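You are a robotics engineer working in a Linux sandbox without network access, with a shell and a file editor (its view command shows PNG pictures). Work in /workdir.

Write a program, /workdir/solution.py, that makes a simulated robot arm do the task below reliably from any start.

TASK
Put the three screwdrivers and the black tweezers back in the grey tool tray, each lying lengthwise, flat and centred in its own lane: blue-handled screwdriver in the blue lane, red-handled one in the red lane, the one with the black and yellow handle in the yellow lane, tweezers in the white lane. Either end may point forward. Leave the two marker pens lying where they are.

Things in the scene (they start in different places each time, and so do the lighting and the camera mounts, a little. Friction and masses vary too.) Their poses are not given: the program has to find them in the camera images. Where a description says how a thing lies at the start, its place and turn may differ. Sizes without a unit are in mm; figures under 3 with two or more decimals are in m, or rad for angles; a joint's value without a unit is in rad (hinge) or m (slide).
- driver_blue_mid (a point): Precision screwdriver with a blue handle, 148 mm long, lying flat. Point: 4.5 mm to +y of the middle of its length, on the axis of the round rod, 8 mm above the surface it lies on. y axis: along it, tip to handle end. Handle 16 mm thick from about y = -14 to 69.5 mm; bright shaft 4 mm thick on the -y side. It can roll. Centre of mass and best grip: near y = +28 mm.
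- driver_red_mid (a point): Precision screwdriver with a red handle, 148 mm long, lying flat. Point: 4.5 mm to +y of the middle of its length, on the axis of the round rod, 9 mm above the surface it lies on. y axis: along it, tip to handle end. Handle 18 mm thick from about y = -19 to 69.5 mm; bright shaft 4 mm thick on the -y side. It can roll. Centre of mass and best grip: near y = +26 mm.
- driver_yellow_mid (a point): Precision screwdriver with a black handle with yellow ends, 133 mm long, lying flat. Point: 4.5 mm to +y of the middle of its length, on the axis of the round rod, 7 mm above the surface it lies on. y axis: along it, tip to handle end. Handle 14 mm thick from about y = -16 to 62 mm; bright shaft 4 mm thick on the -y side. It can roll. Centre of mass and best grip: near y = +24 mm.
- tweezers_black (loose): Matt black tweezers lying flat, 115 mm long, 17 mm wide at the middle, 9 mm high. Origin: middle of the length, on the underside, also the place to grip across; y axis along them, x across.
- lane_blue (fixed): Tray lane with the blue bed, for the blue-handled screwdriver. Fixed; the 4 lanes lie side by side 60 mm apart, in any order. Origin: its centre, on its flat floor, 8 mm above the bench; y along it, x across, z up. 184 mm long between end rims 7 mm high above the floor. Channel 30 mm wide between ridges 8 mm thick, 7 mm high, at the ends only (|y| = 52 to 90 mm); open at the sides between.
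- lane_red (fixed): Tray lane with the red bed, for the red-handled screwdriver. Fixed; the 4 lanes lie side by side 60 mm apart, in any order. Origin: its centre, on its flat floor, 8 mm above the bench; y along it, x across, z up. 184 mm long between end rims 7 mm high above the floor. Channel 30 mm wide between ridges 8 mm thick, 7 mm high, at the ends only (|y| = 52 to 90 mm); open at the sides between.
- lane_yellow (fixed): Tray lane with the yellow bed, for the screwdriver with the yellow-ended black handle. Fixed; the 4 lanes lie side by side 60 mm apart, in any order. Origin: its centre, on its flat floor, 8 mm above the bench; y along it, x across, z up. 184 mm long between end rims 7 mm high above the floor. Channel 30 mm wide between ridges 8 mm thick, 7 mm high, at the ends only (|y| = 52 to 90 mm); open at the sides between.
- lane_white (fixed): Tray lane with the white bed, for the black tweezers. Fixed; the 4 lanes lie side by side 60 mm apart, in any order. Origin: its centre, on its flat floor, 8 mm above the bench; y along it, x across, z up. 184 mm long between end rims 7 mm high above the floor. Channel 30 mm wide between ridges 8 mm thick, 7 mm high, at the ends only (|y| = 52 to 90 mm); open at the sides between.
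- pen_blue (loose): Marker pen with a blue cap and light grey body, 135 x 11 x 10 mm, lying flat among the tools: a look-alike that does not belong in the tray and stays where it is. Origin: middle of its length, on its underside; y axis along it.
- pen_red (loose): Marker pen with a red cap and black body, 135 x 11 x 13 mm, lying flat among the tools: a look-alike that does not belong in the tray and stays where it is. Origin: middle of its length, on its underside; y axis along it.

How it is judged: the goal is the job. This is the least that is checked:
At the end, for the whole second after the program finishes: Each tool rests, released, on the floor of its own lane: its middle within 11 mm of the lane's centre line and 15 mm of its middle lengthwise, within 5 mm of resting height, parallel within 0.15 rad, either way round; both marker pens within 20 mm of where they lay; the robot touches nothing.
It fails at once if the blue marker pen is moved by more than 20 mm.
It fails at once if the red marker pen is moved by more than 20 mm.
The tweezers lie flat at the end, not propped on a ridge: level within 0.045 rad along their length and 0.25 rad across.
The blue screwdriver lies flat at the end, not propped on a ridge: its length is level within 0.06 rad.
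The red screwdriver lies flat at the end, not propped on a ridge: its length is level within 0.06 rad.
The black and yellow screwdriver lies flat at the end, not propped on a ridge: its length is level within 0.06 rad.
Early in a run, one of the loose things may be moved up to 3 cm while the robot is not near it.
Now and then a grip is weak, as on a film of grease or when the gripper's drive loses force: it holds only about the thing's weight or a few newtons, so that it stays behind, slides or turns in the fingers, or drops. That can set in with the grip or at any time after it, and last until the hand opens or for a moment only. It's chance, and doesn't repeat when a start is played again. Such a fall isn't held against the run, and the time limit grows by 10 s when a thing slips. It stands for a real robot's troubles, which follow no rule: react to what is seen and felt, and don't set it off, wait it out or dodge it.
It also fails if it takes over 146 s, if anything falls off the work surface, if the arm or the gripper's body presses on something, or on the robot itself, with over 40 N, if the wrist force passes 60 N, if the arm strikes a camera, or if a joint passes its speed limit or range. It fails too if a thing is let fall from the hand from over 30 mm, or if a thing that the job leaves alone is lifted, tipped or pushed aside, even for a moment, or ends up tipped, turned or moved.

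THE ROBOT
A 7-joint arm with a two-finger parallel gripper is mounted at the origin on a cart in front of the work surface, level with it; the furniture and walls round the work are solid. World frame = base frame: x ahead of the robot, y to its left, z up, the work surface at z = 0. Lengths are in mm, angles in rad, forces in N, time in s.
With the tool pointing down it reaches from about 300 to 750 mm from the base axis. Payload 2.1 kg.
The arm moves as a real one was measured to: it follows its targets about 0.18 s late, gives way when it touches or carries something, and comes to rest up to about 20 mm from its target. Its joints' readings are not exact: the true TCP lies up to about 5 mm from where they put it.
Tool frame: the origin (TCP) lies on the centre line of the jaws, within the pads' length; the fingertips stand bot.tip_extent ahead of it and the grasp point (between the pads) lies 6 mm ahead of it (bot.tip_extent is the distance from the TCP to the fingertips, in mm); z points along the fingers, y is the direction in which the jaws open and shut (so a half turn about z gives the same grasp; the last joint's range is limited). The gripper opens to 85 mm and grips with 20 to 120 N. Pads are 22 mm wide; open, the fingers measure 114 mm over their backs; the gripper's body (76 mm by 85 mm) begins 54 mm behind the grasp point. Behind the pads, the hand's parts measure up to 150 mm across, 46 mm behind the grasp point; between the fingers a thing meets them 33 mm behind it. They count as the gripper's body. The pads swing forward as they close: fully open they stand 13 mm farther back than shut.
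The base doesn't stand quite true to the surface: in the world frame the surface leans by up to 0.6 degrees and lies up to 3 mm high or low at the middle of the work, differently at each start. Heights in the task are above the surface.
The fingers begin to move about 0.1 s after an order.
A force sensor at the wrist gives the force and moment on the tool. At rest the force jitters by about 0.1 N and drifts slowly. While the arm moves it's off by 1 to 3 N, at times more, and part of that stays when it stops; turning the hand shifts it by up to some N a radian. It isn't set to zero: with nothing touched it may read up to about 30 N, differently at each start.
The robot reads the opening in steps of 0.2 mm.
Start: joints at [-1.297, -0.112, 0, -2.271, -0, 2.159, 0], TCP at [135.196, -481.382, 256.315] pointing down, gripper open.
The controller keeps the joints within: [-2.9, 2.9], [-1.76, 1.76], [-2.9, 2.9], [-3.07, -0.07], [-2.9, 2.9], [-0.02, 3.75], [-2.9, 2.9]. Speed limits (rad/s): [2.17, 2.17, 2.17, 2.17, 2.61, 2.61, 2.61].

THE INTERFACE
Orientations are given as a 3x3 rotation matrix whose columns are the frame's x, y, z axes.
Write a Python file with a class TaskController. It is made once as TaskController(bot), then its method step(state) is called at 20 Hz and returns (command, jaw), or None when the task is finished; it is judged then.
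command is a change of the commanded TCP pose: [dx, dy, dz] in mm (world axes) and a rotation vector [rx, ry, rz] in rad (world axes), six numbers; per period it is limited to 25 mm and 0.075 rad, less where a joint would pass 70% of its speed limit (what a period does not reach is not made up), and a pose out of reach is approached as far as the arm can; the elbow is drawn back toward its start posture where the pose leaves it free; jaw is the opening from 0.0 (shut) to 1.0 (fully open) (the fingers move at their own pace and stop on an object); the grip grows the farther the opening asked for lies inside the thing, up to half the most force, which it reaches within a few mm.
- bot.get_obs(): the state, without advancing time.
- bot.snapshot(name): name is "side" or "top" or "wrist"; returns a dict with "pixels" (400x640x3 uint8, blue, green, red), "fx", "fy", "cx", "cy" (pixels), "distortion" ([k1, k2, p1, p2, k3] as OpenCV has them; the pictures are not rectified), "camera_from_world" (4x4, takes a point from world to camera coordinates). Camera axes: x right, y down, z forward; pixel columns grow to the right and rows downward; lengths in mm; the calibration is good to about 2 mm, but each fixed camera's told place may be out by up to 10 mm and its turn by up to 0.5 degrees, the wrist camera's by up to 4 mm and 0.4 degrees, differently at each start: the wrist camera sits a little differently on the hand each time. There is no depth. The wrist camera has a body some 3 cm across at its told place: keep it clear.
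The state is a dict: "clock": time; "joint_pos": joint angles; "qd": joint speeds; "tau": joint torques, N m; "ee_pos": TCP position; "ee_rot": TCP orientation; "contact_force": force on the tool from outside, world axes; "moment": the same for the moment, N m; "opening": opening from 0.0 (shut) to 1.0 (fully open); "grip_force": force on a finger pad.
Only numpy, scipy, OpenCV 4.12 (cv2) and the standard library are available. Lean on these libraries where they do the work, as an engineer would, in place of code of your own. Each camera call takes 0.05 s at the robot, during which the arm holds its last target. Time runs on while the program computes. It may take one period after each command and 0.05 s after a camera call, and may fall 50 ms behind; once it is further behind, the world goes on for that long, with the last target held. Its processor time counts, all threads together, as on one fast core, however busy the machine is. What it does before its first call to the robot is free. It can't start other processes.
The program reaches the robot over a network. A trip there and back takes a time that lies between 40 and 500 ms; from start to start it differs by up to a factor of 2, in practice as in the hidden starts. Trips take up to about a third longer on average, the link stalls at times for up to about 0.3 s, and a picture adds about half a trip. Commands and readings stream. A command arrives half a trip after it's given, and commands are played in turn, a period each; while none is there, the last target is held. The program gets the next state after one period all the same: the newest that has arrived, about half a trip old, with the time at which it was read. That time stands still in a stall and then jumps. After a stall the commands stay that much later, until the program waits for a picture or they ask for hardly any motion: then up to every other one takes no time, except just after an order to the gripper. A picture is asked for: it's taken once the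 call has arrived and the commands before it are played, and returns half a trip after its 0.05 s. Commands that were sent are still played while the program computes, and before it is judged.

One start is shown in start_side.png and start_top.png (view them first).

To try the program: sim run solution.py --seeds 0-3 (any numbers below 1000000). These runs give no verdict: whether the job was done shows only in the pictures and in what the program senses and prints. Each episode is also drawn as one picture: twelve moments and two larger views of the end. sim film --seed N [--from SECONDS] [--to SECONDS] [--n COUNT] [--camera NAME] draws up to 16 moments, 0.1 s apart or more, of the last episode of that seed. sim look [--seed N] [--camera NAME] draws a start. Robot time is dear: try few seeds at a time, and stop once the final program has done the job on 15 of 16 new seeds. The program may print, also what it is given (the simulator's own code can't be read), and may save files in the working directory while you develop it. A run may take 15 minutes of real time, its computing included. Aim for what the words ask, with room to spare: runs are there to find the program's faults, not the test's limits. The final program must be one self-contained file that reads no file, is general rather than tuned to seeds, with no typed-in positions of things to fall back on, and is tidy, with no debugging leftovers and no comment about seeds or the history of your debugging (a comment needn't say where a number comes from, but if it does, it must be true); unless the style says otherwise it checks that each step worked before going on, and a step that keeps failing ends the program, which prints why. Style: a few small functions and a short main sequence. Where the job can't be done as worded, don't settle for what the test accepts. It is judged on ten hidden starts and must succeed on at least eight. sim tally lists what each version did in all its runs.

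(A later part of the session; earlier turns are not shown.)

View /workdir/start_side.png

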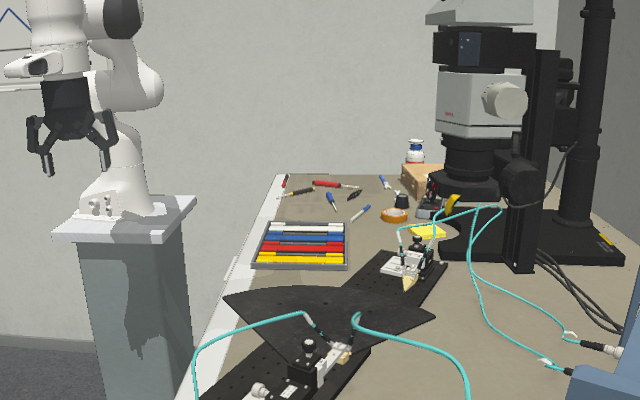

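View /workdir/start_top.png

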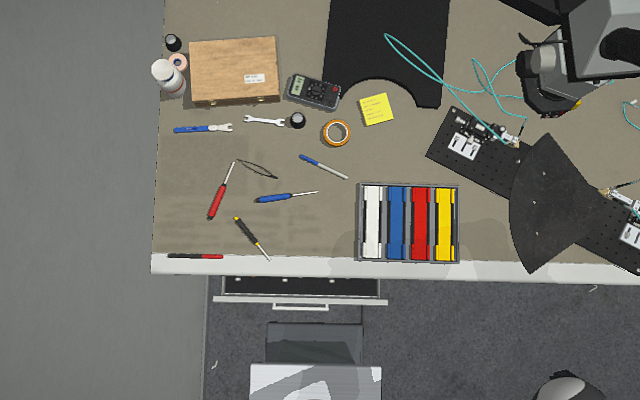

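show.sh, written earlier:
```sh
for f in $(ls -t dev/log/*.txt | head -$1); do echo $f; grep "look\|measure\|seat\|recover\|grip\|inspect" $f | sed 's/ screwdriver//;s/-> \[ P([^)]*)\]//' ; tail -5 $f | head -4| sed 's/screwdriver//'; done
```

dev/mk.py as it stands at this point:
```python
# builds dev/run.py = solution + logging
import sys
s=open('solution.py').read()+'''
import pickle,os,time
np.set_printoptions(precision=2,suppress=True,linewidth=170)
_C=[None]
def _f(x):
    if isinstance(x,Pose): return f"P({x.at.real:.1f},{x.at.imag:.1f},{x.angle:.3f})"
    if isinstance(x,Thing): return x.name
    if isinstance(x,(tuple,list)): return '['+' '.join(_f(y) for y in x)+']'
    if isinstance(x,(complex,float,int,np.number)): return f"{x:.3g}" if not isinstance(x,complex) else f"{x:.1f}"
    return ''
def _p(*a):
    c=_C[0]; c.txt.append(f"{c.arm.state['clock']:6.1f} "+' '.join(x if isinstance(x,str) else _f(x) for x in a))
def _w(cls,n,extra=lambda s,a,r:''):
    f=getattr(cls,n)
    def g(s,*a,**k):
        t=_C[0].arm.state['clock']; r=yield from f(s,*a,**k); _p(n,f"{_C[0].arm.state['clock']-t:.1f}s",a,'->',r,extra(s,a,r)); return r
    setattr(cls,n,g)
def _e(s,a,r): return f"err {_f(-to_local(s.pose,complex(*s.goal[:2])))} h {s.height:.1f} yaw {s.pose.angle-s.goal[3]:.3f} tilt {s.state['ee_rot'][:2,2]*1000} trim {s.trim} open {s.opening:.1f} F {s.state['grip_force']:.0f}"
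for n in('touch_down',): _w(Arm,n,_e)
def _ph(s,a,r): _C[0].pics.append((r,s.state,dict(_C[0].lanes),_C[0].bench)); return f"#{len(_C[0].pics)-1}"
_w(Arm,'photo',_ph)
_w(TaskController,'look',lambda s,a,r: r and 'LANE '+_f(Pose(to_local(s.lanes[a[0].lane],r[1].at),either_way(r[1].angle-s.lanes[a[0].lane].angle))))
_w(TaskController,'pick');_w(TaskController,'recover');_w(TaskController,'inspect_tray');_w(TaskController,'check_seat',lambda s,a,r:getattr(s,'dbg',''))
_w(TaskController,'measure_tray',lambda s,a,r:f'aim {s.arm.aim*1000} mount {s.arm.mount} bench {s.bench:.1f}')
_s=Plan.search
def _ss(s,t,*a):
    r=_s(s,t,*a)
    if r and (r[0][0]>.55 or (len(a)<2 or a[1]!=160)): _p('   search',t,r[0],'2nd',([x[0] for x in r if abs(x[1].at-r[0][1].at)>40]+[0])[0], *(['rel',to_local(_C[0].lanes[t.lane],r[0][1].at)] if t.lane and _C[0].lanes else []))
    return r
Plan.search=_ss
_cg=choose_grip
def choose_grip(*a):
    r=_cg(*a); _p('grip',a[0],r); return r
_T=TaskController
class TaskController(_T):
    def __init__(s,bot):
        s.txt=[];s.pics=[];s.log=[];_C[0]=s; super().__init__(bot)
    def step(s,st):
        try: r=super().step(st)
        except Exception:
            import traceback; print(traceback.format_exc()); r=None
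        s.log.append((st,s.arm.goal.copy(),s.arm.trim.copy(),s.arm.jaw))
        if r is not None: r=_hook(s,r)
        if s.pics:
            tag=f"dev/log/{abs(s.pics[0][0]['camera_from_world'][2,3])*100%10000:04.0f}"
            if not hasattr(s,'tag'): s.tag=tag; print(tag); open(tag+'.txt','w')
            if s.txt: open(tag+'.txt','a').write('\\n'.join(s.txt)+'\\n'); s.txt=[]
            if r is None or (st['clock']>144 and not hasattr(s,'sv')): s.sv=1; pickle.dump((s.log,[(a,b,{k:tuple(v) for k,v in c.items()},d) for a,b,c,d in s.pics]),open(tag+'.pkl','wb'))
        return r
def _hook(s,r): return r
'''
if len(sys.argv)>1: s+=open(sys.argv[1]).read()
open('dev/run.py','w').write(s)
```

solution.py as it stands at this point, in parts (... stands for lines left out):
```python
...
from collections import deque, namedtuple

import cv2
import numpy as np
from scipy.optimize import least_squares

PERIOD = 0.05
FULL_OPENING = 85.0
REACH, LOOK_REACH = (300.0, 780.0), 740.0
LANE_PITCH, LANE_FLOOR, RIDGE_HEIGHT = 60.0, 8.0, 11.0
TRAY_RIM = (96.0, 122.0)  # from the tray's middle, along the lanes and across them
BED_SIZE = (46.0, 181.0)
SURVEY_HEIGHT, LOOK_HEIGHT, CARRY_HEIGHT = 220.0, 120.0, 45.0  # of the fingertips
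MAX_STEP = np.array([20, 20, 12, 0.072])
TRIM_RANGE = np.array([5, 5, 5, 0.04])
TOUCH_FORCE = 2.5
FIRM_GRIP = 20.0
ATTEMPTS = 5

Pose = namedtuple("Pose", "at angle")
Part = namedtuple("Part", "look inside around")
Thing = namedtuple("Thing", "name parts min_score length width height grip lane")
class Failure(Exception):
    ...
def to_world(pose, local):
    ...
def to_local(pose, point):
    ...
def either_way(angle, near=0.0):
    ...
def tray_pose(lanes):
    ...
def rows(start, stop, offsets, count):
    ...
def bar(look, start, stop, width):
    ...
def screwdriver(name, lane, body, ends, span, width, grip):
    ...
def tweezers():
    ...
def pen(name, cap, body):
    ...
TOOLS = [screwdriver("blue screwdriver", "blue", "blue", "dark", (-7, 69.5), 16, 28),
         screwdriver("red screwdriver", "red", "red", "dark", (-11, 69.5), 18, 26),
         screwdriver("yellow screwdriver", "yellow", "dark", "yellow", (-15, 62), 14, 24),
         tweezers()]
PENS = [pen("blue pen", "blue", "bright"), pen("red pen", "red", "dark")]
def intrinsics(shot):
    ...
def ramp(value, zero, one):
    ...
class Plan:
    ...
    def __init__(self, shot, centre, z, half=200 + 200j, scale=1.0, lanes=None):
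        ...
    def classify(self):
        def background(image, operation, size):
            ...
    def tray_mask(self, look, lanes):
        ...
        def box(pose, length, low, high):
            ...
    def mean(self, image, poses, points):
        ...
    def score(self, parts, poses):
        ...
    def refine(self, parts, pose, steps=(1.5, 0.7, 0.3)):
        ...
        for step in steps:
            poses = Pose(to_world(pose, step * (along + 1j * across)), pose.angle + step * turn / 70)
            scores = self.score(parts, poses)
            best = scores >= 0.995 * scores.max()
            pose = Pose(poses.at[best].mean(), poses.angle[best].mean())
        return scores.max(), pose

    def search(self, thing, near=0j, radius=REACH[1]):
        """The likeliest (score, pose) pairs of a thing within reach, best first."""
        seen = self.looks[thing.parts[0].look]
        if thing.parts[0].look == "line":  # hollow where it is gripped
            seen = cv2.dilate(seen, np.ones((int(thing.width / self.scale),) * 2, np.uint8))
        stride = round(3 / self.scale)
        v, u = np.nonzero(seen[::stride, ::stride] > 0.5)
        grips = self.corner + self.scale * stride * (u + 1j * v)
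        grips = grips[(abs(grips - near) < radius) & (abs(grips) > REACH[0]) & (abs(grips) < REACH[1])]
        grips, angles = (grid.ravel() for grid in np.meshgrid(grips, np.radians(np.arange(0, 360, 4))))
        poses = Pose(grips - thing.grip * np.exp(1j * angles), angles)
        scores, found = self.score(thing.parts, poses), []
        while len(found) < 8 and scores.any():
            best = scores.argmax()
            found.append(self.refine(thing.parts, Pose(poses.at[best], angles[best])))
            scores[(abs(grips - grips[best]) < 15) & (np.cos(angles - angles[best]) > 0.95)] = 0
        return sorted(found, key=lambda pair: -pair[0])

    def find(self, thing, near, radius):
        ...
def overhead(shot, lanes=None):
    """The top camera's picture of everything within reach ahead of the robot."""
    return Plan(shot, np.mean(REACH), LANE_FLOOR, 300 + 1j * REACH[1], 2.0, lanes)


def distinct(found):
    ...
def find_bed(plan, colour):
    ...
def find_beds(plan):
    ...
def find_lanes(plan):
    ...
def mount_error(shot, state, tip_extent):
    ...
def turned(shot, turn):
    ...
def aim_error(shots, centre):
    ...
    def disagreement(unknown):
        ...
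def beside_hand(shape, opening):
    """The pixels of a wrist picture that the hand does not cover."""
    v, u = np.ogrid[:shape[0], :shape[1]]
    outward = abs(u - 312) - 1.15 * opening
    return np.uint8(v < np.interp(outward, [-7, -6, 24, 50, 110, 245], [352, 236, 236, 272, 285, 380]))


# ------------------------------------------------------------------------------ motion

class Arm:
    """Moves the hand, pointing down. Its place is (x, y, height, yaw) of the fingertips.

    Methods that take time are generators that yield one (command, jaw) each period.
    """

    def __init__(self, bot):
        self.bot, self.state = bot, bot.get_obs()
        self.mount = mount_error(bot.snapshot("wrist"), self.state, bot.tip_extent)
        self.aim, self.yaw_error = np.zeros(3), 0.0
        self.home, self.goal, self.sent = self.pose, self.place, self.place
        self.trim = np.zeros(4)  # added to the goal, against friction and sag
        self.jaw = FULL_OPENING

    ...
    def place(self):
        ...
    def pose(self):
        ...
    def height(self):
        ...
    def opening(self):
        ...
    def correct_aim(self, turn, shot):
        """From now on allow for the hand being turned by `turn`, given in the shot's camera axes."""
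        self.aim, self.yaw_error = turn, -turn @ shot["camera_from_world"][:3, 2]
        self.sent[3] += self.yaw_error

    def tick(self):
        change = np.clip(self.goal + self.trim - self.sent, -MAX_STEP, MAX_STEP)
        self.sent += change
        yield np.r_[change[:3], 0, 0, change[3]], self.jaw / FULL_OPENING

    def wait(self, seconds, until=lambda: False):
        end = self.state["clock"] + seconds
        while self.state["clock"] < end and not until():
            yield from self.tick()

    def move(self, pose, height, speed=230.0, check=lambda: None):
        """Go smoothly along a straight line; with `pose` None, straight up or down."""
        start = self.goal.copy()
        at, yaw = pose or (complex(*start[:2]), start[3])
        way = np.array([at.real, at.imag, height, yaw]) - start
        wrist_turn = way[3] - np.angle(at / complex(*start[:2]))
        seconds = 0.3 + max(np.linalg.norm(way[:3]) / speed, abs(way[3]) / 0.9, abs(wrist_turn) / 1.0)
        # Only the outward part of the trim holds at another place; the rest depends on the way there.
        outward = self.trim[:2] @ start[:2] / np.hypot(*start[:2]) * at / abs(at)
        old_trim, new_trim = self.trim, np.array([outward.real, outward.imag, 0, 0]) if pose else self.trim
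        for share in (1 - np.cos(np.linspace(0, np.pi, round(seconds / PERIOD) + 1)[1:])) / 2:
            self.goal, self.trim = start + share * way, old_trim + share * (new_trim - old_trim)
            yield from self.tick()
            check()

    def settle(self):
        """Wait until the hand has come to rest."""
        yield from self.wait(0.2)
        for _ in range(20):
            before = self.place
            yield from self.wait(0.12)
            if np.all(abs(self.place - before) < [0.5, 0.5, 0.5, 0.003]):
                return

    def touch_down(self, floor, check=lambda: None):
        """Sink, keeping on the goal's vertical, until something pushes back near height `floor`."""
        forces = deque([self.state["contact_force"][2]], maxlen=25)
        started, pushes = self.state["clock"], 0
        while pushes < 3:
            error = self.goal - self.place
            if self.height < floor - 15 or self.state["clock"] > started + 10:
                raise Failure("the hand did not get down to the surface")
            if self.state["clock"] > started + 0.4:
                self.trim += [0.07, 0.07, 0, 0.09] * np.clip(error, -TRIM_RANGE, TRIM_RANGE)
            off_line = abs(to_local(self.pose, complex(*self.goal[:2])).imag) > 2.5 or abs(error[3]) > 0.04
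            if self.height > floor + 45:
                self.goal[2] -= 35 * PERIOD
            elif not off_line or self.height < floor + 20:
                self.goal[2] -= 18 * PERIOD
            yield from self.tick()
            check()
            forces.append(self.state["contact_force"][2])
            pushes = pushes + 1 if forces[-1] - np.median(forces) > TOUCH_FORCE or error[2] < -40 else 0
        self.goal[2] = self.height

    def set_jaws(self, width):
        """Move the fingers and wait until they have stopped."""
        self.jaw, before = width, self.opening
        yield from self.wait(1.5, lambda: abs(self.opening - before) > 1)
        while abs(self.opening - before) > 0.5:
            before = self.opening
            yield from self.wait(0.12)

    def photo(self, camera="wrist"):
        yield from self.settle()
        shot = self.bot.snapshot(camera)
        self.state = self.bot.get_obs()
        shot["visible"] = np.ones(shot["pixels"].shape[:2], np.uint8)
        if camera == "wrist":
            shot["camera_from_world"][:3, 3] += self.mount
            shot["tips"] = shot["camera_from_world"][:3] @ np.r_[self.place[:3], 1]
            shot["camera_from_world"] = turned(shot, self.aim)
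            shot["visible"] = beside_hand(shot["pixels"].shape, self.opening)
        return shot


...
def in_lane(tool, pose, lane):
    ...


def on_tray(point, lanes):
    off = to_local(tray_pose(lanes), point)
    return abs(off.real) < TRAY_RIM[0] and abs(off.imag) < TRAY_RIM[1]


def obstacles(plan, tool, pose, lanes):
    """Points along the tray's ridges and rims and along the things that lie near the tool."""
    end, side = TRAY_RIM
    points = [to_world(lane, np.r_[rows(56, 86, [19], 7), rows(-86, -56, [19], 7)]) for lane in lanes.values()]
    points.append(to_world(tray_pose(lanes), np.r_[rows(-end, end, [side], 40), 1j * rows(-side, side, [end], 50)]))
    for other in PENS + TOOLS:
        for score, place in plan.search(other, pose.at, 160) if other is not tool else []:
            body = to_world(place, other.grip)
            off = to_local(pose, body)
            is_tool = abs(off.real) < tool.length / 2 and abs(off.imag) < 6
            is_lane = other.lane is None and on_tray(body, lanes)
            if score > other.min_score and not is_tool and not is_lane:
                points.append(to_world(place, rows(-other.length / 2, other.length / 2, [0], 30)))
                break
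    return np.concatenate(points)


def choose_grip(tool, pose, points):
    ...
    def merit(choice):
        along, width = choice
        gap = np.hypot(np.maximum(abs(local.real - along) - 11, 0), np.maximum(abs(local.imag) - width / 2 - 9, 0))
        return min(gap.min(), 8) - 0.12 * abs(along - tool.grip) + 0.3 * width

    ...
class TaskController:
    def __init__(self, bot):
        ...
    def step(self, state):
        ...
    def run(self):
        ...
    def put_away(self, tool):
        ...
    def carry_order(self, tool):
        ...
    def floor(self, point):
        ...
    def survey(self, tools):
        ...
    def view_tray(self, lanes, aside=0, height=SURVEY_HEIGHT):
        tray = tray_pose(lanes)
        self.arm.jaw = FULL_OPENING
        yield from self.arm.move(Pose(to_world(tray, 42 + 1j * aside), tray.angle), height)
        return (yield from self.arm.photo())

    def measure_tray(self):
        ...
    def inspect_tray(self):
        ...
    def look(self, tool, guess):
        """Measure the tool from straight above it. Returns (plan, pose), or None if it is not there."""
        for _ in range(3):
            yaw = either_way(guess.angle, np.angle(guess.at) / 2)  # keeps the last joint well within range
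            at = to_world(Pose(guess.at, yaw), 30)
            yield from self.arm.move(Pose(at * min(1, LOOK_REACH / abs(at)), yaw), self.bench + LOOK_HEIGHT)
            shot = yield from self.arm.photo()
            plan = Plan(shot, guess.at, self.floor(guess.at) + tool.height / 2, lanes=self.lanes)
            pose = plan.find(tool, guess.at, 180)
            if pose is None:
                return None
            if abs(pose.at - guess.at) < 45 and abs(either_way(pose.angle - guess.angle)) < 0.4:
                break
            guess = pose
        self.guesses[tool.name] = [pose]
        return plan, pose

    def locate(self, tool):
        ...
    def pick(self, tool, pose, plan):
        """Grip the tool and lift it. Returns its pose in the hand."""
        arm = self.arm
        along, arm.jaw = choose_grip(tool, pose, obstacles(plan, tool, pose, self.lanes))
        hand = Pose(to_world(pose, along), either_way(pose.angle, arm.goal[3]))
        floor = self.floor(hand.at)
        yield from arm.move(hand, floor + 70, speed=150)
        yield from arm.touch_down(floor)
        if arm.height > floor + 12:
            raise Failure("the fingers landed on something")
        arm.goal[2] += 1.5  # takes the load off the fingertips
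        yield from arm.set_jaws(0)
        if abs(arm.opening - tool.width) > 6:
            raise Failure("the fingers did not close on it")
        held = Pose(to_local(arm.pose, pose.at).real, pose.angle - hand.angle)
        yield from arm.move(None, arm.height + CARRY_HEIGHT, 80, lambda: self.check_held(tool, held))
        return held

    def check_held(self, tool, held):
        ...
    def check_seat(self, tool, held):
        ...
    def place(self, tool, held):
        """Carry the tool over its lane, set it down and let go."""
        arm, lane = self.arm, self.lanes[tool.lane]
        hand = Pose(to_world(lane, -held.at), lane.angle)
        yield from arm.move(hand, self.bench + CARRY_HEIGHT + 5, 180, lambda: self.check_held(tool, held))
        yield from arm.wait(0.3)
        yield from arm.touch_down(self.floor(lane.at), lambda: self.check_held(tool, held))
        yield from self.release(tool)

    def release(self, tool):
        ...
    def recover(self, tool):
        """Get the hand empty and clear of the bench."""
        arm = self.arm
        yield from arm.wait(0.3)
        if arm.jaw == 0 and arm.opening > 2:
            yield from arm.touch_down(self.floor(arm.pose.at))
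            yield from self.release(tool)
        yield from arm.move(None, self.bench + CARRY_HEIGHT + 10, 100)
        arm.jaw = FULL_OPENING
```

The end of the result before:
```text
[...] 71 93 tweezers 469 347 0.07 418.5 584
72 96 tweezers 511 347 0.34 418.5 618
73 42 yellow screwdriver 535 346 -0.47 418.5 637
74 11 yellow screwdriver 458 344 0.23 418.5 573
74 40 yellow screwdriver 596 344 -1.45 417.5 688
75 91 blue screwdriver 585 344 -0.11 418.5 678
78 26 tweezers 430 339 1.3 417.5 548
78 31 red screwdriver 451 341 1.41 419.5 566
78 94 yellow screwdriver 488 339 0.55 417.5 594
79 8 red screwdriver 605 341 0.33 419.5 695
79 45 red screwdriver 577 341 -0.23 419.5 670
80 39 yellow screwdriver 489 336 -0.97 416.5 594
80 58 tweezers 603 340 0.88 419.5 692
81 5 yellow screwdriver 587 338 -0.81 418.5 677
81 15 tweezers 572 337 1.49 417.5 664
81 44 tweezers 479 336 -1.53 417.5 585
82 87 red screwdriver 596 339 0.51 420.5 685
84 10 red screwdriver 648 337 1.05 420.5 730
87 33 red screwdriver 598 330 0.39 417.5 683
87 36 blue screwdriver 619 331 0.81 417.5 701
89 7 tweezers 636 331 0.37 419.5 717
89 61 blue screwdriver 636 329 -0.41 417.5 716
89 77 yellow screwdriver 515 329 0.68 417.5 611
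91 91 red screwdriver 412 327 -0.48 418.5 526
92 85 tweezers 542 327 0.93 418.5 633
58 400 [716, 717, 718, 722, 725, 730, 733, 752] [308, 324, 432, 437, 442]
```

```bash
cd /workdir; grep -B4 "grip blue" dev/log/0868.txt; cat > dev/kin.py <<'E'
import numpy as np,pickle,glob,sys
from scipy.spatial.transform import Rotation as R
from scipy.optimize import least_squares
np.set_printoptions(precision=2,suppress=True,linewidth=170)
h=np.pi/2; DH=[(0,333,0),(0,0,-h),(0,316,h),(82.5,0,h),(-82.5,384,-h),(0,0,h),(88,0,h)]
def fk(q):
    T=np.eye(4); o=[]
    for (a,d,al),t in zip(DH,q):
        c,s,ca,sa=np.cos(t),np.sin(t),np.cos(al),np.sin(al)
        T=T@np.array([[c,-s,0,a],[s*ca,c*ca,-sa,-sa*d],[s*sa,c*sa,ca,ca*d],[0,0,0,1]]); o.append(T)
    return o
st=pickle.load(open('dev/log/0417.pkl','rb'))[0][0][0]; E=np.eye(4);E[:3,:3]=st['ee_rot'];E[:3,3]=st['ee_pos']+25*st['ee_rot'][:,2]
TIP=np.linalg.inv(fk(st['joint_pos'])[6])@E
a=np.linspace(0,2*np.pi,24)
L5=np.c_[44*np.cos(a),a*0+122,44*np.sin(a),a*0+1].T
def ymax(q,w=32):
    F=fk(q); T=F[6]@TIP
    G=np.array([[sx*x,sy*y,-z,1] for x,y,z in((11,w/2+8,0),(11,w/2+14.5,16),(14,w/2+33,41+max(0,w-32)*.45),(10,67,95),(38,42.5,75)) for sx in(-1,1) for sy in(-1,1)]).T
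    L7=np.c_[88*np.cos(a),88*np.sin(a),a*0+90,a*0+1].T
    return np.array([(F[4]@L5)[1].max(),(T@G)[1].max(),(T@[-73,-3,-144,1])[1]+18,(F[6]@L7)[1].max()])
def ik(p,yaw,al,q3=0):
    Rt=(R.from_euler('ZXY',[yaw,al*np.cos(yaw),-al*np.sin(yaw)])*R.from_euler('x',np.pi)).as_matrix(); az=np.arctan2(p[1],p[0])
    def f(q):
        T=fk(q)[6]@TIP; return np.r_[T[:3,3]-p,300*(T[:3,:3]-Rt).ravel(),300*(q[2]-q3)]
    r=least_squares(f,[az,.6,0,-1.8,0,2.4,az-yaw]); return r.x,r.cost
if __name__=='__main__':
    print(TIP)
    print('contact case',ymax(ik([609,336,40],-.52,0)[0]),ymax(ik([609,336,40],-.52,0,.2)[0]))
    for f in sorted(glob.glob('dev/log/*.pkl')): print(f,np.max([ymax(l[0]['joint_pos'],l[0]['opening']*85) for l in pickle.load(open(f,'rb'))[0][::3]],0))
    for gap in (35,40,45,50,60,70,80,90,100,115,130):
        al=np.interp(gap,[35,50,75,120],[.42,.27,.14,0]); o=[]; Q=[]
        for x in (420,540,660):
            az=np.arctan2(418-gap,x)
            for yaw in az+np.linspace(-1.57,1.57,11):
                if gap<28+45*abs(np.sin(yaw)): continue
                for z,q3 in((3,0),(70,.2),(70,0)):
                    q,c=ik([x,418-gap,z],yaw,al,q3); o.append(418-ymax(q)); Q.append(np.r_[q,c])
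        print(gap,round(al,2),'clear arm/gripper/cam/link7',np.min(o,0),'q',np.min(Q,0)[3:],np.max(Q,0)[3:])
E
python3 dev/kin.py
```

```text
  50.0    search blue screwdriver [0.871 P(513.5,177.0,4.408)] 2nd 0.591 rel 25.7+344.3j
  50.0 look 3.9s [blue screwdriver P(478.2,189.1,4.422)] -> [ P(513.5,177.0,4.408)] LANE P(25.7,344.3,1.276)
  50.0    search blue pen [0.668 P(520.2,74.8,1.461)] 2nd 0.65
  50.0    search red pen [0.799 P(597.6,224.2,4.664)] 2nd 0
  50.0 grip blue screwdriver [8 32]
[[  1.    0.   -0.    0. ]
 [ -0.    1.   -0.   -0. ]
 [  0.    0.    1.  280.4]
 [  0.    0.    0.    1. ]]
contact case [421.4  399.11 392.88 423.61] [411.04 399.11 392.88 423.61]
dev/log/0417.pkl [328.52 310.94 283.36 331.48]
dev/log/1138.pkl [415.32 409.08 308.36 446.37]
dev/log/1350.pkl [401.11 359.22 264.66 407.03]
dev/log/2277.pkl [419.86 408.24 320.86 436.88]
dev/log/2615.pkl [423.23 401.25 308.38 431.21]
dev/log/2898.pkl [368.58 337.72 250.79 369.  ]
dev/log/3040.pkl [395.13 354.29 255.71 396.46]
dev/log/3375.pkl [350.71 325.9  344.96 357.44]
35 0.42 clear arm/gripper/cam/link7 [-4.9   5.91 66.79 32.28] q [-2.34  0.36  2.35 -0.44  0.  ] [-1.44  1.13  2.8   0.25  0.  ]
40 0.37 clear arm/gripper/cam/link7 [-5.26  7.46 58.11 26.74] q [-2.34  0.29  2.34 -0.31  0.  ] [-1.44  1.    2.81  0.32  0.  ]
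45 0.32 clear arm/gripper/cam/link7 [-3.03  9.5  47.65 21.26] q [-2.34  0.21  2.33 -0.24  0.  ] [-1.43  0.85  2.82  0.55  0.  ]
50 0.27 clear arm/gripper/cam/link7 [ 0.6  10.08 39.06 15.86] q [-2.34  0.14  2.31 -0.33  0.  ] [-1.42  0.7   2.82  0.75  0.  ]
60 0.22 clear arm/gripper/cam/link7 [ 7.71 14.42 22.51 15.2 ] q [-2.34  0.08  2.29 -0.5   0.  ] [-1.41  0.54  2.82  1.12  0.  ]
70 0.17 clear arm/gripper/cam/link7 [12.31 18.89 10.91 14.64] q [-2.34  0.01  2.26 -1.95  0.  ] [-1.41  0.39  2.8   1.5   0.  ]
80 0.12 clear arm/gripper/cam/link7 [14.01 24.57 14.16 16.3 ] q [-2.34 -0.03  2.24 -1.84  0.  ] [-1.41  0.28  2.78  1.54  0.  ]
90 0.09 clear arm/gripper/cam/link7 [17.43 31.41 19.08 20.12] q [-2.34 -0.07  2.23 -1.77  0.  ] [-1.42  0.2   2.76  1.57  0.  ]
100 0.06 clear arm/gripper/cam/link7 [20.59 38.3  24.06 24.01] q [-2.34 -0.1   2.22 -1.7   0.  ] [-1.42  0.13  2.75  1.6   0.  ]
115 0.02 clear arm/gripper/cam/link7 [25.4  48.78 31.68 29.97] q [-2.35 -0.15  2.19 -1.6   0.  ] [-1.43  0.03  2.72  1.65  0.  ]
130 0.0 clear arm/gripper/cam/link7 [35.78 62.26 43.91 42.  ] q [-2.37 -0.17  2.2  -1.57  0.  ] [-1.46  0.    2.72  1.66  0.  ]
```

```bash
cd /workdir; cat > dev/kin2.py <<'E'
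from kin import *
import kin
def ik2(p,al,be,q3=0):
    Rt=(R.from_euler('ZXY',[0,al,be])*R.from_euler('x',np.pi)).as_matrix(); az=np.arctan2(p[1],p[0])
    def f(q):
        T=fk(q)[6]@TIP; return np.r_[T[:3,3]-p,300*(T[:3,:3]-Rt).ravel(),300*(q[2]-q3)]
    return least_squares(f,[az,.6,0,-1.8,0,2.4,az]).x
np.set_printoptions(precision=0)
for gap in (40,55,75):
  for x in (420,480,560,660):
    print(gap,x,*[f"b{be}:{np.array([418-ymax(ik2([x,418-gap,3],al,be))[0] for al in (.1,.2,.3,.4,.5)])}" for be in (-.15,0,.15,.3)])
E
PYTHONPATH=dev python3 dev/kin2.py
```

```text
40 420 b-0.15:[ 18.   1. -23. 260. 244.] b0:[-13.  -9.  -7.  -3.  14.] b0.15:[-23. -11.  -1.  10.  24.] b0.3:[-29. -13.   2.  16.  31.]
40 480 b-0.15:[  4.  -2. -13. -14.   8.] b0:[-17.  -9.  -3.   4.  18.] b0.15:[-25. -11.   2.  14.  29.] b0.3:[-30. -12.   4.  20.  36.]
40 560 b-0.15:[-9. -5. -5. -3. 12.] b0:[-22.  -9.   2.  12.  25.] b0.15:[-27. -10.   6.  20.  36.] b0.3:[-29. -10.   8.  25.  43.]
40 660 b-0.15:[-19.  -7.   2.  10.  22.] b0:[-25.  -8.   7.  21.  36.] b0.15:[-27.  -7.  11.  29.  47.] b0.3:[-19.  -0.  17.  36.  55.]
55 420 b-0.15:[ 30.  10. -14. 275.  25.] b0:[-1.  3.  4. 10. 28.] b0.15:[-11.   2.  12.  22.  38.] b0.3:[-16.   0.  15.  29.  45.]
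55 480 b-0.15:[15.  8. -4. -1. 23.] b0:[-5.  4.  9. 16. 32.] b0.15:[-12.   2.  15.  27.  42.] b0.3:[-16.   1.  17.  33.  49.]
55 560 b-0.15:[ 3.  7.  7.  9. 26.] b0:[-9.  4. 14. 24. 39.] b0.15:[-14.   3.  19.  33.  49.] b0.3:[-16.   3.  21.  38.  56.]
55 660 b-0.15:[-6.  6. 14. 22. 35.] b0:[-12.   5.  20.  34.  49.] b0.15:[-14.   6.  24.  42.  60.] b0.3:[-8. 11. 29. 48. 68.]
75 420 b-0.15:[ 45.  21.  -1. 292.  46.] b0:[15. 19. 20. 27. 47.] b0.15:[ 6. 19. 29. 40. 56.] b0.3:[ 2. 18. 32. 47. 63.]
75 480 b-0.15:[31. 22. 10. 17. 43.] b0:[12. 20. 25. 33. 50.] b0.15:[ 5. 20. 32. 45. 60.] b0.3:[ 1. 19. 35. 51. 67.]
75 560 b-0.15:[19. 22. 21. 25. 45.] b0:[ 8. 21. 31. 41. 57.] b0.15:[ 4. 21. 36. 51. 67.] b0.3:[ 2. 21. 39. 56. 74.]
75 660 b-0.15:[11. 22. 31. 39. 53.] b0:[ 6. 22. 37. 51. 67.] b0.15:[ 3. 23. 42. 59. 77.] b0.3:[ 7. 26. 46. 66. 85.]
```

```bash
cd /workdir; python3 - <<'E'
s=open('solution.py').read()
def rep(a,b):
    global s
    assert a in s,a
    s=s.replace(a,b)
rep("import least_squares\n","import least_squares\nfrom scipy.spatial.transform import Rotation\n")
rep("REACH, LOOK_REACH = (300.0, 780.0), 740.0\n","""REACH, LOOK_REACH = 780.0, 740.0
BENCH_FRONT_X, WALL_Y = 360.0, 418.0  # the room: the bench's front edge and the wall at its left end
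WALL_ZONE = 125.0  # nearer the wall than this the hand leans, to keep forearm and gripper off it
""")
rep("MAX_STEP = np.array([20, 20, 12, 0.072])\nTRIM_RANGE = np.array([5, 5, 5, 0.04])\n","MAX_SHIFT, MAX_TURN = 24.0, 0.074  # per period\nMAX_TRIM = np.array([20, 20, 0, 0.16])\n")
rep("radius=REACH[1]","radius=REACH")
rep("grips = grips[(abs(grips - near) < radius) & (abs(grips) > REACH[0]) & (abs(grips) < REACH[1])]","grips = grips[(abs(grips - near) < radius) & (abs(grips) < REACH) & (grips.real > BENCH_FRONT_X)]")
rep('''    """The top camera's picture of everything within reach ahead of the robot."""
    return Plan(shot, np.mean(REACH), LANE_FLOOR, 300 + 1j * REACH[1], 2.0, lanes)''','''    """The top camera's picture of all the bench that is within reach."""
    low, high = complex(BENCH_FRONT_X - 60, -REACH), complex(REACH + 60, WALL_Y + 40)
    return Plan(shot, (low + high) / 2, LANE_FLOOR, (high - low) / 2, 2.0, lanes)''')
rep('''    """Moves the hand, pointing down. Its place is (x, y, height, yaw) of the fingertips.

''','''    """Moves the hand, pointing down. Its place is (x, y, height, yaw) of the fingertips.

    Its lean is the angle by which its top is tipped along (real) and across (imaginary) its yaw.
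''')
rep('''        self.home, self.goal, self.sent = self.pose, self.place, self.place
''','''        self.home, self.goal, self.lean = self.pose, self.place, 0j
        self.sent = self.state["ee_pos"], Rotation.from_matrix(self.state["ee_rot"])
''')
rep("        self.sent[3] += self.yaw_error\n","")
a=s.index("        change = np.clip("); b=s.index("    def wait(")
s=s[:a]+'''        *tips, yaw = self.goal + self.trim
        axes = Rotation.from_euler("ZXY", [yaw - self.yaw_error, np.pi - self.lean.imag, -self.lean.real])
        position, rotation = self.sent
        shift, turn = tips - axes.apply([0, 0, self.bot.tip_extent]) - position, (axes * rotation.inv()).as_rotvec()
        change = np.r_[shift, turn] / max(1, np.linalg.norm(shift) / MAX_SHIFT, np.linalg.norm(turn) / MAX_TURN)
        self.sent = position + change[:3], Rotation.from_rotvec(change[3:]) * rotation
        yield change, self.jaw / FULL_OPENING

'''+s[b:]
rep("def move(self, pose, height, speed=230.0, check=lambda: None):","def move(self, pose, height, speed=230.0, check=lambda: None, lean=0j):")
a=s.index("        start = self.goal.copy()"); b=s.index("    def settle(")
s=s[:a]+'''        start, old_trim, old_lean = self.goal.copy(), self.trim, self.lean
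        if pose is None:
            at, yaw, trim, lean = complex(*start[:2]), start[3], old_trim, old_lean
        else:  # only the outward part of the trim holds at another place
            at, yaw = pose
            trim = old_trim[:2] @ start[:2] / np.hypot(*start[:2]) * np.array([at.real, at.imag, 0, 0]) / abs(at)
        way = np.array([at.real, at.imag, height, yaw]) - start
        wrist_turn = way[3] - np.angle(at / complex(*start[:2]))
        seconds = 0.3 + max(np.linalg.norm(way[:3]) / speed, abs(way[3]) / 0.85, abs(wrist_turn) / 1.0,
                            abs(lean - old_lean) / 0.25)
        for share in (1 - np.cos(np.linspace(0, np.pi, round(seconds / PERIOD) + 1)[1:])) / 2:
            self.goal = start + share * way
            self.trim, self.lean = old_trim + share * (trim - old_trim), old_lean + share * (lean - old_lean)
            yield from self.tick()
            check()

'''+s[b:]
rep('''                self.trim += [0.07, 0.07, 0, 0.09] * np.clip(error, -TRIM_RANGE, TRIM_RANGE)
''','''                nudge = 0.075 * np.clip(error, -MAX_TRIM / 4, MAX_TRIM / 4)
                self.trim = np.clip(self.trim + nudge, -MAX_TRIM, MAX_TRIM)
''')
rep("started + 10","started + 8")
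rep('''    def photo(self''','''    def close_on(self, width):
        """Shut the fingers from a touch. Leaning sideways, the hand sinks as the lower finger comes in."""
        rest, sink = self.goal[2], abs(self.lean.imag) * (self.jaw - width) / 2
        if sink > 0.8:
            self.goal[2] = rest - sink - 4
            for self.jaw in np.linspace(self.jaw, width, 20):
                yield from self.tick()
        self.goal[2] = rest - sink + 1.5  # takes the load off the fingertips
        yield from self.set_jaws(0)

    def photo(self''')
rep('''        arm.goal[2] += 1.5  # takes the load off the fingertips
        yield from arm.set_jaws(0)
''','''        yield from arm.close_on(tool.width)
''')
rep("floor + 70, speed=150)","floor + 70, speed=150, lean=lean_from_wall(hand))")
rep("if arm.height > floor + 12:","if arm.height > floor + 12 + 25 * abs(arm.lean):")
rep('''def obstacles(''','''def lean_from_wall(hand):
    """Away from the wall, and somewhat forward so that the forearm does not swing round toward it."""
    gap, gaps = WALL_Y - hand.at.imag, [35, 45, 55, 75, 100, WALL_ZONE]
    forward = np.interp(gap, gaps, [0.25, 0.22, 0.18, 0.05, 0, 0])
    away = np.interp(gap, gaps, [0.42, 0.35, 0.29, 0.18, 0.08, 0])
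    return complex(forward, -away) * np.exp(-1j * hand.angle)


def obstacles(''')
rep('''np.angle(guess.at) / 2)  # keeps the last joint well within range
            at = to_world(Pose(guess.at, yaw), 30)
''','''np.angle(guess.at))  # keeps the last joint well within range
            at = to_world(Pose(guess.at, yaw), 30)
            at = complex(at.real, min(at.imag, WALL_Y - WALL_ZONE))
''')
rep('''        yield from arm.move(hand, self.bench + CARRY_HEIGHT + 5, 180, lambda: self.check_held(tool, held))
''','''        yield from arm.move(hand, self.bench + CARRY_HEIGHT + 5, 180, lambda: self.check_held(tool, held),
                            lean=complex(arm.lean.real))  # the lean along the tool keeps it level
''')
rep("        arm.jaw = FULL_OPENING\n","        arm.jaw = tool.width + 16\n")
rep("min(gap.min(), 8) - 0.12 * abs(along - tool.grip) + 0.3 * width","min(gap.min(), 10) - 0.2 * abs(along - tool.grip) + 0.3 * width")
open('solution.py','w').write(s)
m=open('dev/mk.py').read().replace("('touch_down',)","('touch_down','close_on')")
open('dev/mk.py','w').write(m)
E
cat > dev/clear.py <<'E'
from kin import *
import os
for f in sorted(glob.glob('dev/log/*.pkl'),key=os.path.getmtime)[-int(sys.argv[1]):]:
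    L=pickle.load(open(f,'rb'))[0]; print(f,'wall clearance arm/gripper/cam',(418-np.max([ymax(l[0]['joint_pos'],l[0]['opening']*85) for l in L[::2]],0))[:3].round())
E
python3 dev/mk.py; sim run dev/run.py --seeds 74,43,86,52; sed -i 's/"look\\|/"close_on\\|look\\|/' dev/show.sh; sh dev/show.sh 4; PYTHONPATH=dev python3 dev/clear.py 4
```

```text
seed 74: ran (102.07 s, 2.77 s of it while the program computed)
  peaks (forces smoothed over 0.04 s; joint_speed as a share of its limit): {'wrist_N': 18.33, 'joint_speed': 0.44}
  printed:
    dev/log/9534
    tweezers: the grip is weak.
    All four tools lie in their lanes.
seed 43: ran (81.85 s, 2.7 s of it while the program computed)
  peaks (forces smoothed over 0.04 s; joint_speed as a share of its limit): {'wrist_N': 13.92, 'joint_speed': 0.44}
  printed:
    dev/log/3240
    tweezers: the fingers did not close on it.
    Stopped: the tweezers cannot be found.
seed 86: ran (82.93 s, 2.06 s of it while the program computed)
  peaks (forces smoothed over 0.04 s; joint_speed as a share of its limit): {'wrist_N': 10.63, 'joint_speed': 0.5}
  printed:
    dev/log/2503
    All four tools lie in their lanes.
seed 52: ran (93.5 s, 2.66 s of it while the program computed)
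  peaks (forces smoothed over 0.04 s; joint_speed as a share of its limit): {'wrist_N': 9.54, 'joint_speed': 0.5}
  printed:
    dev/log/1598
    All four tools lie in their lanes.
seed 43 drawn, picture: /workdir/pics/film_28_43.png
seed 52 drawn, picture: /workdir/pics/film_28_52.png
seed 74 drawn, picture: /workdir/pics/film_28_74.png
seed 86 drawn, picture: /workdir/pics/film_28_86.png
4 run
dev/log/9534.txt
   8.0 measure_tray 7.4s [] ->  aim [ 12.4  -10.44 -27.96] mount [-1.04 -4.03  0.  ] bench 5.8
  10.2 look 2.1s [tweezers P(436.6,58.9,2.515)]  LANE P(-43.6,347.9,-0.686)
  10.2 grip tweezers [0 33]
  15.2 close_on 0.5s [17] ->  err 1.9+0.1j h 5.1 yaw -0.001 tilt [-9.22  2.4 ] trim [ 9.1   1.73  0.   -0.01] open 13.6 F 59
  16.7 check_seat 0.6s [tweezers P(-1.9,0.0,3.142)] ->  [0.614 4.5+0.0j]
  25.5 look 1.4s [tweezers P(506.0,-275.1,3.182)]  LANE P(-10.4,2.4,0.007)
  25.5 grip tweezers [0 33]
  30.5 close_on 0.5s [17] ->  err -0.3-3.2j h 16.6 yaw -0.000 tilt [0.19 6.2 ] trim [ 0.31 -4.44  0.    0.02] open 14.4 F 60
  39.6 recover 7.6s [tweezers] ->  
  40.9 look 1.3s [tweezers P(502.6,-279.8,3.189)]  LANE P(-7.6,1.4,0.008)
  44.3 look 3.4s [red P(666.6,140.3,2.677)]  LANE P(159.3,365.3,-0.512)
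  44.3 grip red [26 34]
  49.6 close_on 0.7s [18] ->  err 0.1-1.6j h 4.6 yaw -0.002 tilt [-5.59 -8.07] trim [ 4.07  3.65  0.   -0.02] open 15.6 F 59
  51.2 check_seat 0.8s [red P(25.9,0.0,3.142)] ->  [0.539 1.9-2.3j]
  59.7 look 1.4s [red P(503.0,-215.1,3.182)]  LANE P(-3.6,2.3,-0.003)
  63.2 look 3.5s [blue P(524.8,247.0,4.495)]  LANE P(45.8,418.0,1.304)
  63.2 grip blue [28 32]
  68.2 close_on 0.5s [16] ->  err -0.6-1.2j h 3.5 yaw -0.000 tilt [-3.05 -5.54] trim [3.68 2.99 0.   0.01] open 13.4 F 59
  69.6 check_seat 0.6s [blue P(28.6,0.0,3.142)] ->  [0.592 -1.6-2.4j]
  77.7 look 1.3s [blue P(502.0,-156.4,3.182)]  LANE P(-0.6,1.2,0.005)
  81.0 look 3.3s [yellow P(522.7,362.4,0.014)]  LANE P(55.0,471.2,-0.028)
  81.0 grip yellow [24 30]
  88.5 close_on 1.5s [14] ->  err -2.0-0.8j h 8.3 yaw -0.008 tilt [-206.59  361.38] trim [ 0.94  6.4   0.   -0.1 ] open 10.7 F 59
  90.0 check_seat 0.7s [yellow P(-22.0,0.0,0.000)] ->  [0.696 -5.9+0.1j]
  98.9 look 2.0s [yellow P(499.8,-96.8,0.044)]  LANE P(-6.1,1.7,-0.007)
 100.5 inspect_tray 1.6s [] -> [] 
 100.5    search blue  [0.822 P(503.2,-156.2,3.183)] 2nd 0.539 rel -0.4+0.7j
 100.5    search red  [0.795 P(501.7,-215.1,3.174)] 2nd 0.53 rel -4.3+1.9j
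 100.5    search yellow  [0.81 P(495.1,-95.3,0.039)] 2nd 0.604 rel -6.0+1.8j
 100.5    search tweezers [0.953 P(504.4,-275.7,3.180)] 2nd 0.431 rel -4.1+1.2j
dev/log/1598.txt
   8.2 measure_tray 7.6s [] ->  aim [  2.69 -16.35 -29.08] mount [-1.47  1.13  0.  ] bench -2.0
  11.1 look 2.9s [red P(388.3,344.2,0.268)]  LANE P(-223.0,553.6,0.421)
  11.1 grip red [26 34]
  17.6 close_on 1.4s [18] ->  err 2.2-0.7j h 8.6 yaw -0.004 tilt [-183.27  276.48] trim [ 6.66  9.04  0.   -0.03] open 15.4 F 59
  19.1 check_seat 0.6s [red P(-28.2,0.0,0.000)] ->  [0.713 -4.4-2.3j]
  28.0 look 1.7s [red P(525.4,-224.4,-0.150)]  LANE P(-2.7,-0.2,0.021)
  30.8 look 2.8s [blue P(684.4,99.5,4.984)]  LANE P(104.5,313.7,-1.146)
  30.8 grip blue [28 32]
  35.3 close_on 0.6s [16] ->  err -0.3+2.4j h 3.5 yaw -0.000 tilt [-11.67  -0.52] trim [10.14  2.21  0.   -0.01] open 13.4 F 59
  36.9 check_seat 0.7s [blue P(-27.7,0.0,6.283)] ->  [0.698 -3.6-1.9j]
  44.0 look 1.3s [blue P(535.1,-165.4,6.128)]  LANE P(-3.1,-1.0,0.004)
  46.7 look 2.7s [tweezers P(570.1,178.0,2.099)]  LANE P(-11.8,282.6,-0.873)
  46.7 grip tweezers [0 33]
  51.9 close_on 0.6s [17] ->  err 0.8+2.4j h 3.4 yaw 0.001 tilt [-7.16 -4.64] trim [ 9.22  4.8   0.   -0.02] open 13.6 F 59
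  53.4 check_seat 0.6s [tweezers P(-0.8,0.0,6.283)] ->  [0.554 -3.6-0.2j]
  60.6 look 1.4s [tweezers P(544.5,-105.0,6.126)]  LANE P(-10.5,0.6,-0.003)
  60.6 grip tweezers [0 33]
  65.6 close_on 0.5s [17] ->  err -0.1-0.6j h 10.3 yaw 0.001 tilt [-4.66 -1.65] trim [ 6.57  0.89  0.   -0.02] open 14.4 F 60
  67.3 check_seat 0.8s [tweezers P(0.1,0.0,3.142)] ->  [0.523 -0.0+0.2j]
  72.8 look 1.3s [tweezers P(545.1,-105.7,2.982)]  LANE P(1.5,-0.3,-0.013)
  76.5 look 3.7s [yellow P(598.2,294.1,6.111)]  LANE P(-5.1,354.2,-0.021)
  76.5 grip yellow [24 30]
  81.1 close_on 0.6s [14] ->  err 1.9+0.2j h 4.2 yaw -0.005 tilt [-5.87 11.69] trim [ 8.04  6.76  0.   -0.02] open 11.4 F 59
  82.8 check_seat 0.8s [yellow P(-25.9,0.0,6.283)] ->  [0.795 -3.5-0.6j]
  90.2 look 1.3s [yellow P(554.2,-45.8,6.123)]  LANE P(-2.4,0.5,-0.007)
  91.8 inspect_tray 1.6s [] -> [] 
  91.8    search blue  [0.791 P(532.1,-165.4,6.124)] 2nd 0.519 rel -3.1-1.1j
  91.8    search red  [0.768 P(522.4,-223.9,6.140)] 2nd 0.455 rel -3.4-0.5j
  91.8    search yellow  [0.803 P(551.3,-45.2,6.120)] 2nd 0.566 rel -3.1+0.5j
  91.8    search tweezers [0.86 P(545.6,-105.9,2.967)] 2nd 0.474 rel 0.8-0.3j
dev/log/3240.txt
   7.9 measure_tray 7.3s [] ->  aim [ 18.2   -8.4  -26.03] mount [-1.48 -3.16  0.  ] bench 7.9
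  10.1 look 2.2s [red P(488.9,-12.4,3.808)]  LANE P(29.4,324.0,0.569)
  10.1 grip red [26 34]
  15.2 close_on 0.5s [18] ->  err 1.5-2.6j h 5.2 yaw 0.002 tilt [-4.41  4.13] trim [ 9.31 -1.62  0.    0.02] open 15.6 F 59
  16.8 check_seat 0.7s [red P(24.5,0.0,3.142)] ->  [0.55 -0.8-4.0j]
  25.8 look 1.5s [red P(491.8,-340.3,3.229)]  LANE P(0.1,0.4,-0.010)
  29.5 look 3.7s [blue P(547.4,197.7,0.439)]  LANE P(105.8,448.0,0.341)
  29.5 grip blue [28 32]
  34.4 close_on 0.5s [16] ->  err -0.6-3.3j h 5.4 yaw -0.001 tilt [ -2.25 -10.66] trim [3.09 2.53 0.   0.01] open 13.6 F 59
  35.8 check_seat 0.5s [blue P(-27.4,0.0,0.000)] ->  [0.645 -0.6+1.6j]
  45.4 look 1.4s [blue P(487.8,-281.7,0.095)]  LANE P(-0.1,1.1,-0.022)
  49.4 look 4.0s [tweezers P(474.3,378.2,3.245)]  LANE P(55.2,593.4,0.010)
  49.4 grip tweezers [0 33]
  56.3 close_on 1.5s [17] ->  err -0.7-0.8j h 12.2 yaw -0.001 tilt [-210.65  341.  ] trim [ 0.36  5.33  0.   -0.06] open 1.2 F 47
  57.4 recover 1.2s [tweezers] ->  
  63.6 look 6.2s [tweezers P(485.2,374.5,3.240)] ->  
  74.0 look 5.5s [tweezers P(466.1,375.7,2.119)] ->  
  78.2 look 4.2s [tweezers P(510.4,-345.1,0.259)] ->  
  80.1 look 1.8s [tweezers P(474.1,-267.2,3.428)] ->  
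  78.2    search tweezers [0.449 P(598.2,-396.9,4.350)] 2nd 0.448 rel 99.9-185.0j
  78.2 look 4.2s [tweezers P(510.4,-345.1,0.259)] ->  
  80.1 photo 0.8s [] ->  #16
  80.1    search tweezers [0.425 P(614.1,-361.6,4.434)] 2nd 0.392 rel 118.8-151.2j
dev/log/2503.txt
   7.7 measure_tray 7.2s [] ->  aim [ 13.87 -19.86 -28.09] mount [-2.34  0.72  0.  ] bench 6.7
  10.7 look 3.0s [blue P(385.7,275.4,4.746)]  LANE P(-122.3,502.7,-1.467)
  10.7 grip blue [28 32]
  17.0 close_on 0.6s [16] ->  err 0.7-3.1j h 5.2 yaw 0.003 tilt [-7.3   0.91] trim [8.69 5.07 0.   0.01] open 13.4 F 58
  18.7 check_seat 0.8s [blue P(27.3,0.0,3.142)] ->  [0.563 -2.4+2.9j]
  27.5 look 1.4s [blue P(493.0,-233.6,3.093)]  LANE P(1.4,-0.4,-0.015)
  30.1 look 2.6s [red P(421.6,70.7,0.632)]  LANE P(-75.1,243.6,0.627)
  30.1 grip red [26 34]
  34.9 close_on 0.5s [18] ->  err -0.3-1.9j h 5.4 yaw -0.003 tilt [-4.96  7.76] trim [ 3.27  0.86  0.   -0.01] open 15.6 F 59
  36.4 check_seat 0.6s [red P(-25.7,0.0,0.000)] ->  [0.601 0.9-2.0j]
  44.4 look 1.6s [red P(496.9,-173.9,-0.050)]  LANE P(1.9,-0.7,0.012)
  47.5 look 3.0s [tweezers P(518.9,190.9,0.782)]  LANE P(18.7,308.6,0.791)
  47.5 grip tweezers [0 33]
  52.8 close_on 0.7s [17] ->  err -0.3-2.2j h 5.1 yaw -0.001 tilt [-1.33 -7.57] trim [3.85 2.79 0.   0.01] open 14.4 F 60
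  54.5 check_seat 0.8s [tweezers P(0.3,0.0,-0.000)] ->  [0.642 0.8-0.0j]
  62.4 look 1.3s [tweezers P(496.7,-113.2,-0.049)]  LANE P(-1.3,0.2,0.053)
  65.5 look 3.1s [yellow P(584.5,102.6,1.799)]  LANE P(89.0,136.5,-1.308)
  65.5 grip yellow [24 30]
  70.7 close_on 0.6s [14] ->  err 0.6+2.5j h 6.0 yaw -0.001 tilt [-10.81   5.18] trim [ 9.97  2.92  0.   -0.01] open 11.4 F 59
  72.2 check_seat 0.7s [yellow P(23.4,0.0,3.142)] ->  [0.614 1.8-0.6j]
  79.8 look 1.5s [yellow P(501.6,-53.7,3.094)]  LANE P(-3.0,-0.3,-0.010)
  81.3 inspect_tray 1.5s [] -> [] 
  81.3    search blue  [0.819 P(494.9,-234.4,3.064)] 2nd 0.527 rel 1.8-0.9j
  81.3    search red  [0.764 P(498.1,-174.6,6.243)] 2nd 0.468 rel 2.0-1.0j
  81.3    search yellow  [0.802 P(499.5,-53.8,3.080)] 2nd 0.572 rel -2.4-0.3j
  81.3    search tweezers [0.866 P(499.7,-113.4,0.007)] 2nd 0.436 rel 0.6+0.2j
dev/log/2503.pkl wall clearance arm/gripper/cam [ 58.  90. 184.]
dev/log/3240.pkl wall clearance arm/gripper/cam [25.  5. 78.]
dev/log/1598.pkl wall clearance arm/gripper/cam [18.  9. 84.]
dev/log/9534.pkl wall clearance arm/gripper/cam [29.  9. 71.]
```

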